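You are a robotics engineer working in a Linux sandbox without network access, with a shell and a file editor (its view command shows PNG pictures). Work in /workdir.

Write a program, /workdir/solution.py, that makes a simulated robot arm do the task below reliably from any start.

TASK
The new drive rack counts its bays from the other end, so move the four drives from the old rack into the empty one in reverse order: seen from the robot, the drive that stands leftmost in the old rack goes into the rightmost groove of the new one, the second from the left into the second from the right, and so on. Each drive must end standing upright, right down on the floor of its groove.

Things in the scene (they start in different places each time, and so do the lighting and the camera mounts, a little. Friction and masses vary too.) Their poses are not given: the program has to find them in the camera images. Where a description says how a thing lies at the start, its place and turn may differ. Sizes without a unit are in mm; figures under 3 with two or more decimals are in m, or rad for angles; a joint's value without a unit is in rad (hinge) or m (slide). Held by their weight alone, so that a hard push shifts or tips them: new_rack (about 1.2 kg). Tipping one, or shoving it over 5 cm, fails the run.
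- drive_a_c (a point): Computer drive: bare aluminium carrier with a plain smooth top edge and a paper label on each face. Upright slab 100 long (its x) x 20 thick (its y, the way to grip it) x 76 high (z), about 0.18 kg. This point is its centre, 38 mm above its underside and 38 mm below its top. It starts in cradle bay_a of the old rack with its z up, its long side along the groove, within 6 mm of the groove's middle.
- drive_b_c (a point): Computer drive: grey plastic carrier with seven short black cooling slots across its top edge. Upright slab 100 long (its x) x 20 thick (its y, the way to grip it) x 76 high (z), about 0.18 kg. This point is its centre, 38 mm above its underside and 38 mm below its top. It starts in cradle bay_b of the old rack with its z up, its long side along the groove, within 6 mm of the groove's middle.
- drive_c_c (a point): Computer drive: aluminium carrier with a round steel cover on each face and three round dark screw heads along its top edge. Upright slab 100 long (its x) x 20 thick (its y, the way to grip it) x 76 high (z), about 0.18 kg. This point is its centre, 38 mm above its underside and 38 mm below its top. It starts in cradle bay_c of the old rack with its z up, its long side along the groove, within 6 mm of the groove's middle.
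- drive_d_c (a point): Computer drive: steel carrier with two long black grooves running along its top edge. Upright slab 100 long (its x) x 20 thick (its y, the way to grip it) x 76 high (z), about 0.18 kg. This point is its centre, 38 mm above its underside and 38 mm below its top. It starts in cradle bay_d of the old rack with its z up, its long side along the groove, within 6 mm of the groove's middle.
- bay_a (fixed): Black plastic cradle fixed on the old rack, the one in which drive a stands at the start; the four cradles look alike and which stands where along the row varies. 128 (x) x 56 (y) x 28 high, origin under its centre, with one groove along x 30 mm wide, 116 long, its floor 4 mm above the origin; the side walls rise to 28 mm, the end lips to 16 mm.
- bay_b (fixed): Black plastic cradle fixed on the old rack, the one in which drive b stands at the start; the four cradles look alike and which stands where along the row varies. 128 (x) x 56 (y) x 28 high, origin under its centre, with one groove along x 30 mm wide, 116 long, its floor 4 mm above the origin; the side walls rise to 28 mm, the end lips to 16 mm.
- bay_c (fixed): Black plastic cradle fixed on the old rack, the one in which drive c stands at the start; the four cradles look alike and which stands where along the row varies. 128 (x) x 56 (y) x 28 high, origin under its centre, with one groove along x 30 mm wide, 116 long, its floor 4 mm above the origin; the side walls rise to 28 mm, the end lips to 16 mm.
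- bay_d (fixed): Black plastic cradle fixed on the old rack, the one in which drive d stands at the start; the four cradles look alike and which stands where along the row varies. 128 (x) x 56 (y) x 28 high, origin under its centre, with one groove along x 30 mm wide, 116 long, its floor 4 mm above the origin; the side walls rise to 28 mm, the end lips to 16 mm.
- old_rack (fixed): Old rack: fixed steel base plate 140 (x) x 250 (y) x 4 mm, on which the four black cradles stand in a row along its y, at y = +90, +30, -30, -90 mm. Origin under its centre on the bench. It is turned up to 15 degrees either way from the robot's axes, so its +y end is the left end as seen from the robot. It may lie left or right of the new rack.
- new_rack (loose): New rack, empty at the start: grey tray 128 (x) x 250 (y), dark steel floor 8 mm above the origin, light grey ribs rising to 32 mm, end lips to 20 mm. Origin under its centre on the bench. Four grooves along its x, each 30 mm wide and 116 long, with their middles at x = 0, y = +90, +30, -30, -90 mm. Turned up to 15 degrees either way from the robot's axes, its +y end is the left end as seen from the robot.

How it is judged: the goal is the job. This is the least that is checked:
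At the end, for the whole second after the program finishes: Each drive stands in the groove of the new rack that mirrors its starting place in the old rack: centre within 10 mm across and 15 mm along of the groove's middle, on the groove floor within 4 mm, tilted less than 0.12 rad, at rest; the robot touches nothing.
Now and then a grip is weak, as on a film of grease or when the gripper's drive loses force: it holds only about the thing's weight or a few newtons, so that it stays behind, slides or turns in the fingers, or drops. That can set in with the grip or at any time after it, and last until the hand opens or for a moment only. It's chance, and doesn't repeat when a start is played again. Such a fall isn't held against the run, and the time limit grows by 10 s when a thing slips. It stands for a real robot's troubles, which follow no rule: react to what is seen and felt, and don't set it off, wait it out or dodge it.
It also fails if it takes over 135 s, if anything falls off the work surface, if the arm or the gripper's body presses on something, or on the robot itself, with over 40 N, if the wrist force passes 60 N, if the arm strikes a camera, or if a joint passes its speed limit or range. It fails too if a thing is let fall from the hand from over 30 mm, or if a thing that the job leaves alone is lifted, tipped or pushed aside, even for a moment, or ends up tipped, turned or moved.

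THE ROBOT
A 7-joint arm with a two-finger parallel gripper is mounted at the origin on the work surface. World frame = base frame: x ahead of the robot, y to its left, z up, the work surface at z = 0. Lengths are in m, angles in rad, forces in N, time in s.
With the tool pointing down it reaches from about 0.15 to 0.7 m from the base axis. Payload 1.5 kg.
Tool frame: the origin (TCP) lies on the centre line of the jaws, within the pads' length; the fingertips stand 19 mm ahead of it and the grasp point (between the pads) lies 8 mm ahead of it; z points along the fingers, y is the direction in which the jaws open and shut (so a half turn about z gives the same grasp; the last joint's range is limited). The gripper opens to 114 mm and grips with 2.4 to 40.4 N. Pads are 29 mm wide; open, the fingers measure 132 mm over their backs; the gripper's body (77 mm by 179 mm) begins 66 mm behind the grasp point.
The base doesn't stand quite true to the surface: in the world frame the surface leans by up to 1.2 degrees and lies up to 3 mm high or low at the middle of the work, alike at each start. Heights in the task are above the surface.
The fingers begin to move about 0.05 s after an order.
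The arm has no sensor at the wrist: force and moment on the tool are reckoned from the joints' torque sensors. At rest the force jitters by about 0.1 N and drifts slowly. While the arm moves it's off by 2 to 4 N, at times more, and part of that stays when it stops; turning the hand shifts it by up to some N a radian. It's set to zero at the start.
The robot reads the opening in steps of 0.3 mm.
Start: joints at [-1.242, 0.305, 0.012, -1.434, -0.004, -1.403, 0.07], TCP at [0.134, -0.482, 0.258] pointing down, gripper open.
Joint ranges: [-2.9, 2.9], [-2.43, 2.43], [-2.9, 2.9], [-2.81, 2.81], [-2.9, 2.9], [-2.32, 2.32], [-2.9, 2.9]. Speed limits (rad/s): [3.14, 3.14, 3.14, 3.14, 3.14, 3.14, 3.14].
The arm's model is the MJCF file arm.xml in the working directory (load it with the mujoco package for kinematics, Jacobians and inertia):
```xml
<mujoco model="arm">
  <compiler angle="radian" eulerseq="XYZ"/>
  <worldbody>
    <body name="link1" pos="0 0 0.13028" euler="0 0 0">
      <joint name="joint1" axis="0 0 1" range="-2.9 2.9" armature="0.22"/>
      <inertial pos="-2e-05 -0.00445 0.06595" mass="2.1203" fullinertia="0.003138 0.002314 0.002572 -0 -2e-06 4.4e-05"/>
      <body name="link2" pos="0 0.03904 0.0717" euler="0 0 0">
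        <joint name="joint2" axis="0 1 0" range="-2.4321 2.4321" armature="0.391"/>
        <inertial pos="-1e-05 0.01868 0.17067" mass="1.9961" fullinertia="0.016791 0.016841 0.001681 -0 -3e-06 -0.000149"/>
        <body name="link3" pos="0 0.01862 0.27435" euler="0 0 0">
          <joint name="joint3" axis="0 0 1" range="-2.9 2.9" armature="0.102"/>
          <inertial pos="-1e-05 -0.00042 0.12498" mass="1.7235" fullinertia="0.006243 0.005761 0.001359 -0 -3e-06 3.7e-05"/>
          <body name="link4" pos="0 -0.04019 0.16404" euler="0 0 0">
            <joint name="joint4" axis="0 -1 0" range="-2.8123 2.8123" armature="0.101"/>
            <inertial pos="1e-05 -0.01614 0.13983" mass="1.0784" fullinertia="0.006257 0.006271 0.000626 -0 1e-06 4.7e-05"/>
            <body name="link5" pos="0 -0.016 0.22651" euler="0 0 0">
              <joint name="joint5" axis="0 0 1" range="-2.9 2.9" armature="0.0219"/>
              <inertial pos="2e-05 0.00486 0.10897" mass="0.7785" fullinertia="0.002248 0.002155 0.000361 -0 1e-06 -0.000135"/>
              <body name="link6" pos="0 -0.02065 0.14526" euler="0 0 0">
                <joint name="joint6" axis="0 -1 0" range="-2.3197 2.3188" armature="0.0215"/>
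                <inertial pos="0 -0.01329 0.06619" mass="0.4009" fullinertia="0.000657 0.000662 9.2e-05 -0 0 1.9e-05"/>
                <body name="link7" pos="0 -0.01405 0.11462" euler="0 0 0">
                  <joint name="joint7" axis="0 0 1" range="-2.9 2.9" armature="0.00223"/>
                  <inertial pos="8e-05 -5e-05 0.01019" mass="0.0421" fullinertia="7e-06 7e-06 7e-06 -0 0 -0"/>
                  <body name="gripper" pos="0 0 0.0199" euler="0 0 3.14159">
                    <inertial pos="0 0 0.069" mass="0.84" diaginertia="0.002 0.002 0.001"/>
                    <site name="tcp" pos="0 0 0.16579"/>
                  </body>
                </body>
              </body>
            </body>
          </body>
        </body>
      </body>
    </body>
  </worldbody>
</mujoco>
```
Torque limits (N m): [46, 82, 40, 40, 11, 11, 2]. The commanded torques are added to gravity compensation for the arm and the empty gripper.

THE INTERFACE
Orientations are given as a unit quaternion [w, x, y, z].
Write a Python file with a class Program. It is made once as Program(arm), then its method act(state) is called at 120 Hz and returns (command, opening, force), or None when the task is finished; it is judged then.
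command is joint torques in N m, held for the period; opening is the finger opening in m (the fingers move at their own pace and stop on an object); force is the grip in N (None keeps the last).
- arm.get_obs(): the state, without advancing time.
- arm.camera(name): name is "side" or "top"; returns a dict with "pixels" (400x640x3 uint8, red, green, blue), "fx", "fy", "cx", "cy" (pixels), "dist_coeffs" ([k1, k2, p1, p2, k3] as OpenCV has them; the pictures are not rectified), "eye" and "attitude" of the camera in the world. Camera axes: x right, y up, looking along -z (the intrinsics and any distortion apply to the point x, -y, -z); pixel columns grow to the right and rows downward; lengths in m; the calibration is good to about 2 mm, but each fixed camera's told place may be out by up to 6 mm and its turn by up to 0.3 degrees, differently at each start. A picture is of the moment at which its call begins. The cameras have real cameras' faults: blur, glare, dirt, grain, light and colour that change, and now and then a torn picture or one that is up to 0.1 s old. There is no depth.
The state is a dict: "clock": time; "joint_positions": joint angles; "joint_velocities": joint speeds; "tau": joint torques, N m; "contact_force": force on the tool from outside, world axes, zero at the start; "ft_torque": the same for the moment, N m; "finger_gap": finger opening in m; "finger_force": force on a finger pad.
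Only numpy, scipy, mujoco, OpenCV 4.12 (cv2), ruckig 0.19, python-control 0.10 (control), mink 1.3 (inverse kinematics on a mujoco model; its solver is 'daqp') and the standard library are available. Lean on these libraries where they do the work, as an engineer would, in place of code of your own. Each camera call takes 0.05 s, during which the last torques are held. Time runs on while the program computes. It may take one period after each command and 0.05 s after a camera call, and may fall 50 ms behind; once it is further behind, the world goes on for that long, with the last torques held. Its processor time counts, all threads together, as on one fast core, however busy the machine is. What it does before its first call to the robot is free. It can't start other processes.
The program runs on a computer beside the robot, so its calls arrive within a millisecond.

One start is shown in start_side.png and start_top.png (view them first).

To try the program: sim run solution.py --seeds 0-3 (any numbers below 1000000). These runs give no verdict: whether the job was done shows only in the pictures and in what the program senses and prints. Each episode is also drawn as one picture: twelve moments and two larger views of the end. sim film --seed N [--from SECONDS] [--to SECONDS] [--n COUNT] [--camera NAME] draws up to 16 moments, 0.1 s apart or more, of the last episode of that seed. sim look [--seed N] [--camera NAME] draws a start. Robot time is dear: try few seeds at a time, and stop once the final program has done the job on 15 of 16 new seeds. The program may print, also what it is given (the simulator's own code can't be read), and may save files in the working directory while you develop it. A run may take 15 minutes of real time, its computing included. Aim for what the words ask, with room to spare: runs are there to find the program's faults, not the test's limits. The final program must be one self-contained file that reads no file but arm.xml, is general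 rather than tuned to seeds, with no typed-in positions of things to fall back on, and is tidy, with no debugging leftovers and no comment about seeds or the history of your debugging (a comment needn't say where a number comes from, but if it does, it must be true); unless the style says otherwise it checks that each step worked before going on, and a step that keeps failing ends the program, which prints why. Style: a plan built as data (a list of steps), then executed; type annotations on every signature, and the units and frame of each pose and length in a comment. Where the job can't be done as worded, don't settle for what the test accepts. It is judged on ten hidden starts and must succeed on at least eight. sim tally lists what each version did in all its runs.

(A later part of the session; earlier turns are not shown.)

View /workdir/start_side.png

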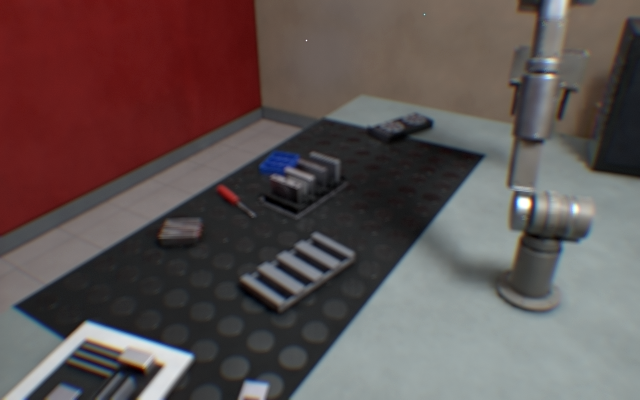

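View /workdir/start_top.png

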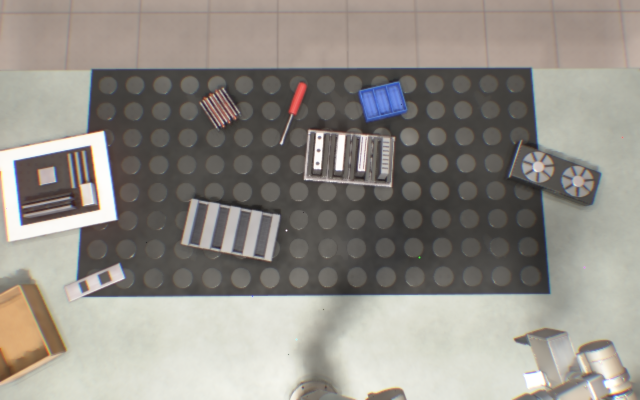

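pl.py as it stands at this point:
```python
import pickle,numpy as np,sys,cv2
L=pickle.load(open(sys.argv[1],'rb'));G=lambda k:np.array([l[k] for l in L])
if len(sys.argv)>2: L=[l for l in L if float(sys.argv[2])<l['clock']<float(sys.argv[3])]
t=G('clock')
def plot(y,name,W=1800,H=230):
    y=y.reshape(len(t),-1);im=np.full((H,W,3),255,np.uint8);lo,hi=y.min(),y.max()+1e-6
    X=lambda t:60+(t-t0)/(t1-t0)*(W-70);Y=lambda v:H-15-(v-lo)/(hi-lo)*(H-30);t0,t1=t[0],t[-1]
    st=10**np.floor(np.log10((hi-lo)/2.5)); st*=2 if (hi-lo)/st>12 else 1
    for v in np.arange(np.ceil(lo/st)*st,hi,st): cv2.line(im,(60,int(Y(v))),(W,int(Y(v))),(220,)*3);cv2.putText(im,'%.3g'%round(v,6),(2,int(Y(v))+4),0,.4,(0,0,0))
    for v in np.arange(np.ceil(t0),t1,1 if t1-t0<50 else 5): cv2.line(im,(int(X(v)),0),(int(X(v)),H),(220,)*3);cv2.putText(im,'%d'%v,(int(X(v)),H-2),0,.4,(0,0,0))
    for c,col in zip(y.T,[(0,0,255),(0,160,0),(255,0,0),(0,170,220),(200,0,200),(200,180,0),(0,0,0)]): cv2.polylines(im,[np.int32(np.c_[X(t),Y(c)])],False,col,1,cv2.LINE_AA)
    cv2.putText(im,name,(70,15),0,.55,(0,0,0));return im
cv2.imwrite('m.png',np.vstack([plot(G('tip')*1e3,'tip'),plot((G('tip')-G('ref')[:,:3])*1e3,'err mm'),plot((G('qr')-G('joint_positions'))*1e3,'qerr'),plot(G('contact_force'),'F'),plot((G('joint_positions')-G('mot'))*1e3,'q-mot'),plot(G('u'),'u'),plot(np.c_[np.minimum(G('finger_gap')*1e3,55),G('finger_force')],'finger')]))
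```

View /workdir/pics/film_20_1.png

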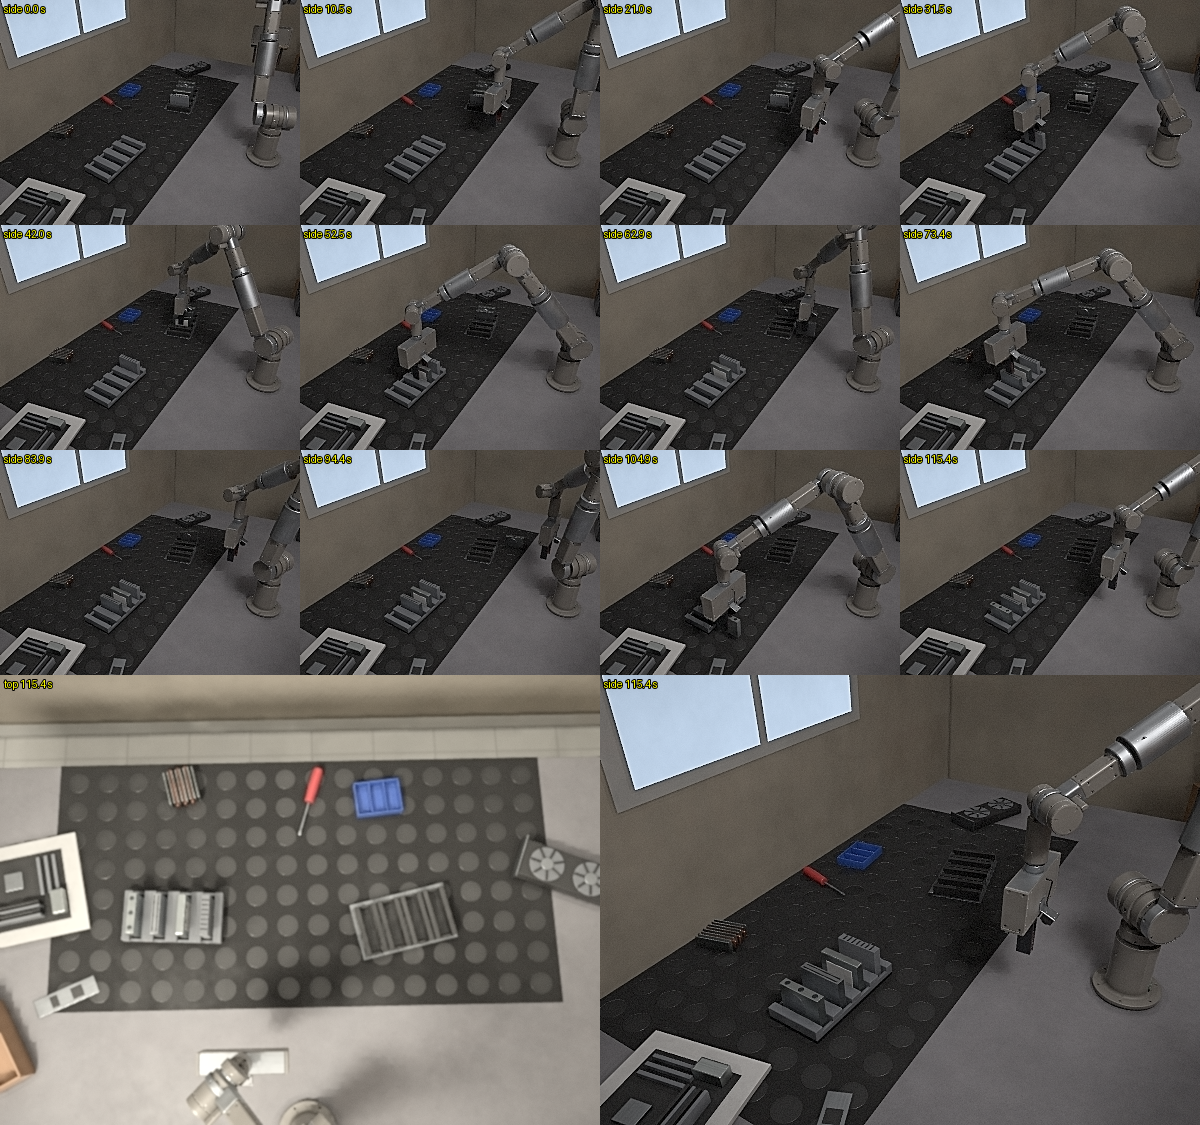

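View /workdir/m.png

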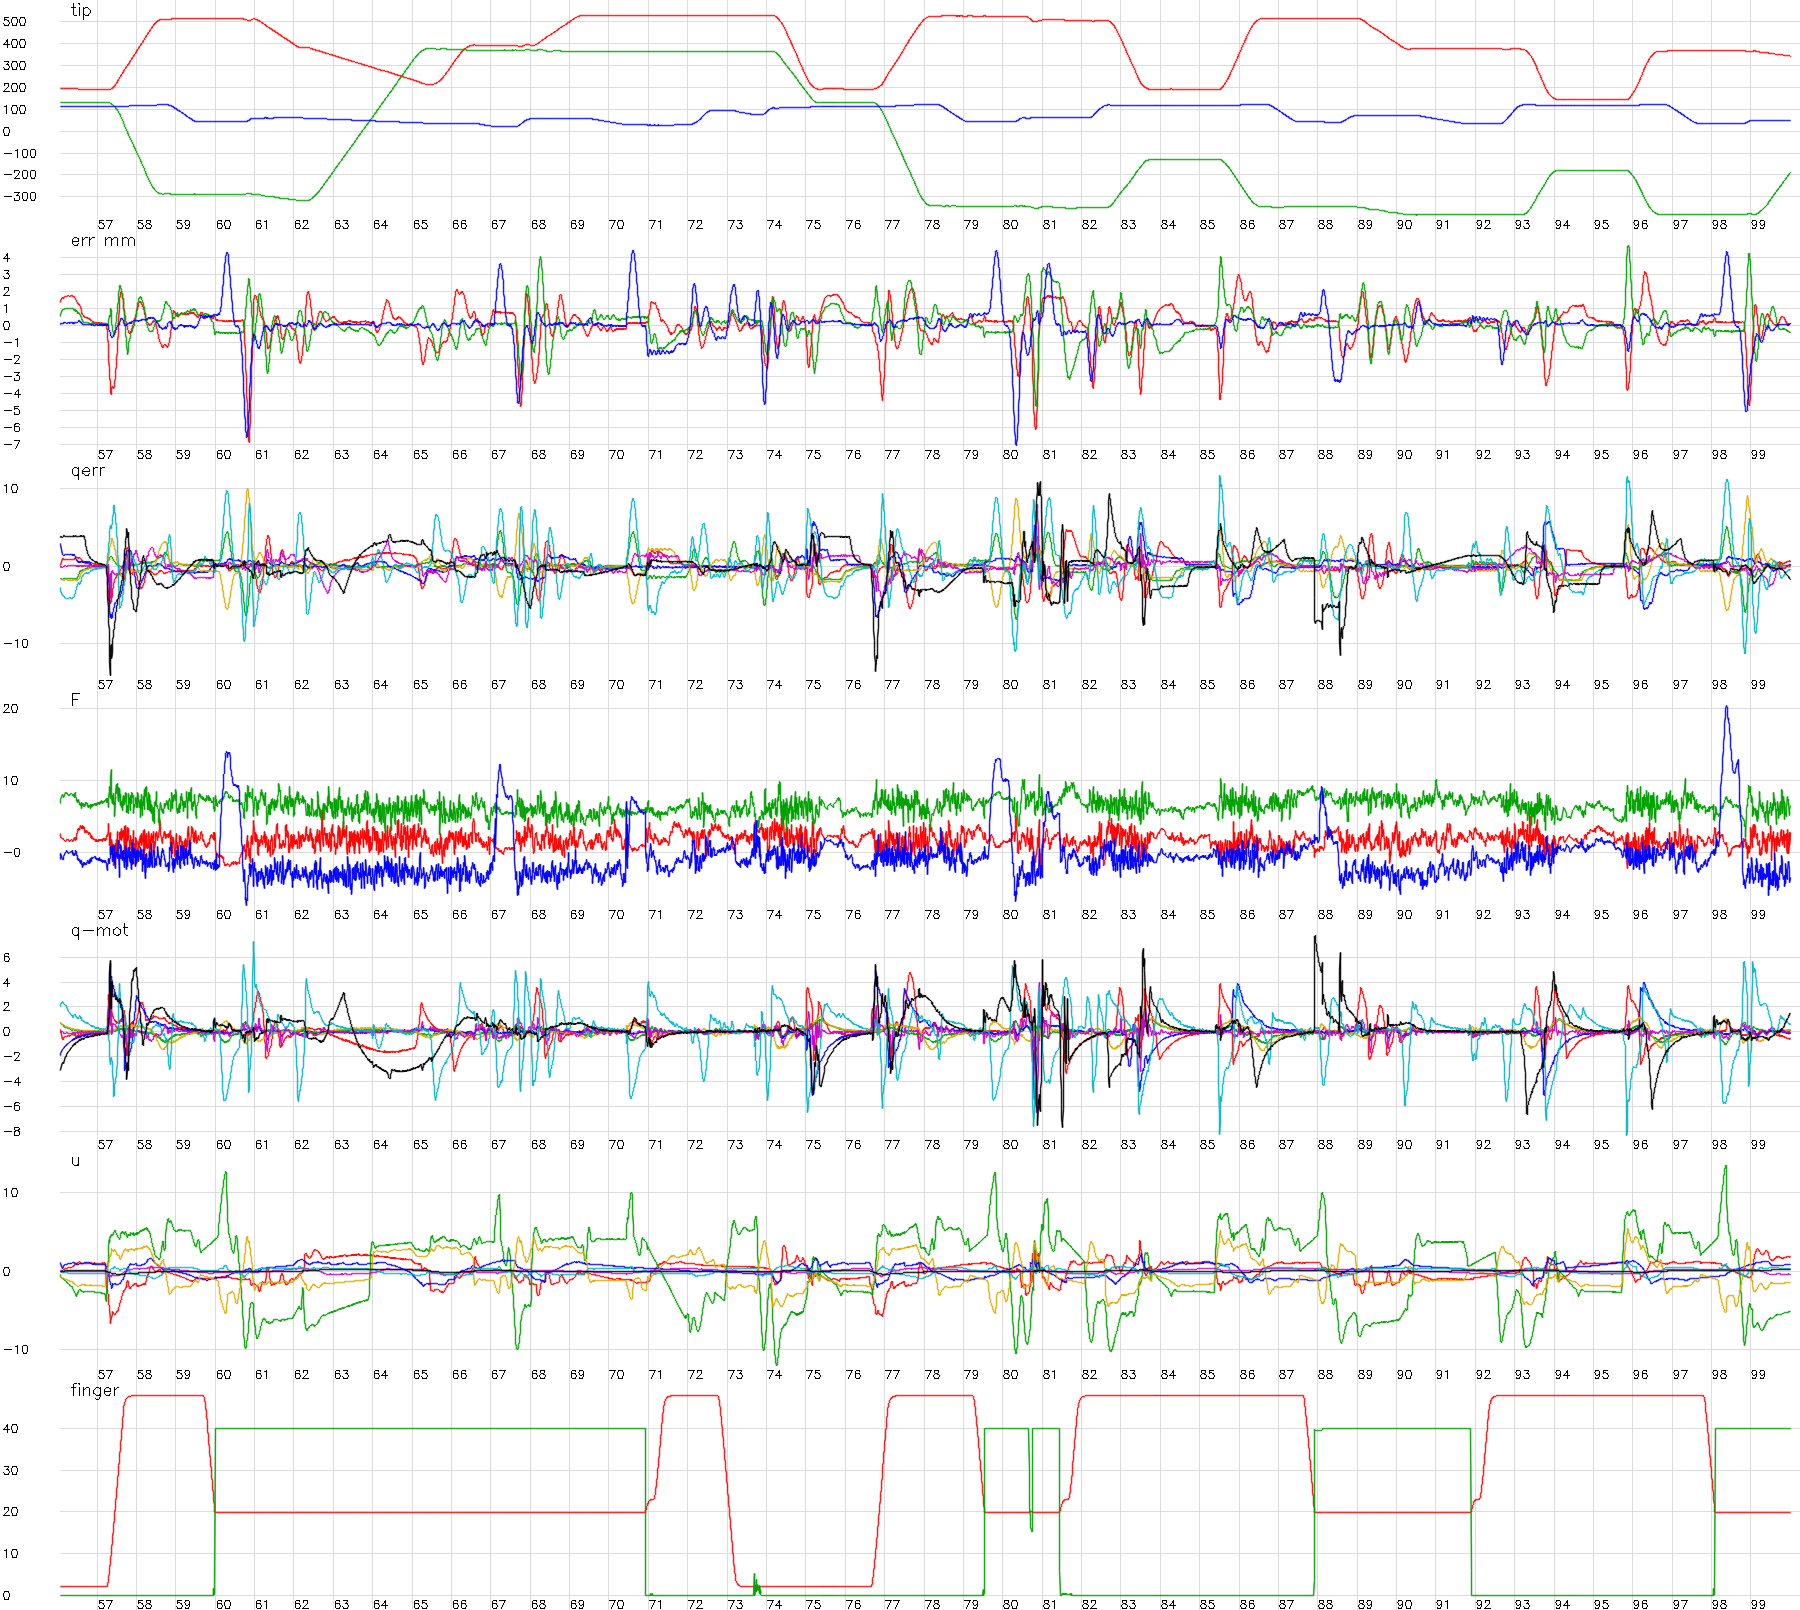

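```bash
cd /workdir; cat > wa.py <<'E'
import sys;S=sys.argv[1:];sys.argv=['',f'data/log{S[0]}.pkl']
exec(open('pl.py').read().split("cv2.imwrite")[0])
from scipy.ndimage import uniform_filter1d as U
O=[]
for s in S:
    L=pickle.load(open(f'data/log{s}.pkl','rb'));L=[l for l in L if l['clock']>20];t=G('clock');F=G('contact_force');F=F-np.median(F,0)
    v=np.linalg.norm(np.gradient(G('ref')[:,:3],t,axis=0),axis=1)
    O.append(plot(np.c_[U(F[:,0],15).clip(-4,4),v*10-5,U(F[:,2],36).clip(-4,4),G('finger_force')/10],s,H=330))
cv2.imwrite('m.png',np.vstack(O))
E
python wa.py 0 1 2; python - <<'E'
import pickle,numpy as np
for s,a,b in((1,80.55,80.85),(0,62.0,62.7)):
  print([(round(l['clock'],2),round(l['finger_force'],1),round(l['finger_gap']*1e3,1),round(float(l['contact_force'][2]),1)) for l in pickle.load(open(f'/workdir/data/log{s}.pkl','rb')) if a<l['clock']<b][::2-s])
E
```

View /workdir/m.png

```text
[(80.56, 40.0, 19.8, -3.4), (80.57, 40.0, 19.8, -3.3), (80.58, 40.0, 19.8, -4.3), (80.58, 40.0, 19.8, -4.7), (80.59, 40.0, 19.8, -4.3), (80.6, 40.0, 19.8, -3.3), (80.61, 40.0, 19.8, -2.8), (80.62, 40.0, 19.8, -3.3), (80.62, 40.0, 19.8, -3.8), (80.63, 40.0, 19.8, -2.7), (80.64, 40.0, 19.8, -2.8), (80.65, 40.0, 19.8, -3.6), (80.66, 40.0, 19.8, -4.2), (80.67, 30.0, 19.8, -4.5), (80.67, 24.3, 19.8, -4.2), (80.68, 21.0, 20.0, -2.7), (80.69, 18.9, 20.0, -4.2), (80.7, 17.6, 20.0, -4.2), (80.71, 16.8, 20.0, -3.1), (80.72, 16.2, 20.0, -3.4), (80.72, 15.8, 20.0, -2.6), (80.73, 15.5, 20.0, -1.2), (80.74, 15.3, 20.0, -1.5), (80.75, 15.2, 20.0, -1.4), (80.76, 40.0, 19.8, -0.5), (80.77, 40.0, 19.8, -4.3), (80.78, 40.0, 19.8, -0.5), (80.78, 40.0, 19.8, 0.2), (80.79, 40.0, 19.8, -0.2), (80.8, 40.0, 19.8, -1.8), (80.81, 40.0, 19.8, -1.9), (80.82, 40.0, 19.8, -2.9), (80.83, 40.0, 19.8, -3.7), (80.83, 40.0, 19.8, -4.6), (80.84, 40.0, 19.8, -3.5)]
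[(62.01, 0.0, 32.9, -2.4), (62.02, 0.0, 31.1, -2.4), (62.04, 0.0, 29.3, -1.9), (62.06, 0.0, 27.5, -1.6), (62.08, 0.0, 25.7, -1.4), (62.09, 0.0, 23.6, -1.3), (62.11, 0.0, 21.8, -1.7), (62.12, 4.9, 20.0, -0.8), (62.14, 39.9, 19.8, -1.4), (62.16, 39.9, 19.8, -1.7), (62.17, 39.9, 19.8, -1.4), (62.19, 39.9, 19.8, -1.7), (62.21, 39.9, 19.8, -1.6), (62.23, 39.9, 19.8, -1.8), (62.24, 39.9, 19.8, -0.9), (62.26, 39.9, 19.8, 2.1), (62.27, 39.9, 19.8, 4.5), (62.29, 30.0, 19.8, 2.0), (62.31, 16.9, 20.0, 1.2), (62.33, 10.2, 20.0, 0.7), (62.34, 8.0, 20.0, 0.3), (62.36, 7.0, 20.0, -0.3), (62.38, 6.6, 20.0, -0.2), (62.39, 6.4, 20.0, -1.1), (62.41, 14.4, 20.0, 9.3), (62.42, 5.3, 20.0, -1.8), (62.44, 5.8, 20.0, -1.3), (62.46, 6.0, 20.0, 0.2), (62.48, 6.1, 20.0, -1.6), (62.49, 5.8, 20.0, -1.2), (62.51, 6.0, 20.0, -2.0), (62.52, 6.1, 20.0, -0.9), (62.54, 6.2, 20.0, -0.8), (62.56, 6.2, 20.0, -0.9), (62.58, 6.2, 20.0, -0.6), (62.59, 6.2, 20.0, -1.0), (62.61, 6.3, 20.0, -0.7), (62.62, 6.3, 20.0, -0.8), (62.64, 6.3, 20.0, -0.8), (62.66, 6.3, 20.0, -0.7), (62.67, 6.3, 20.0, -0.9), (62.69, 6.3, 20.0, -0.8)]
```

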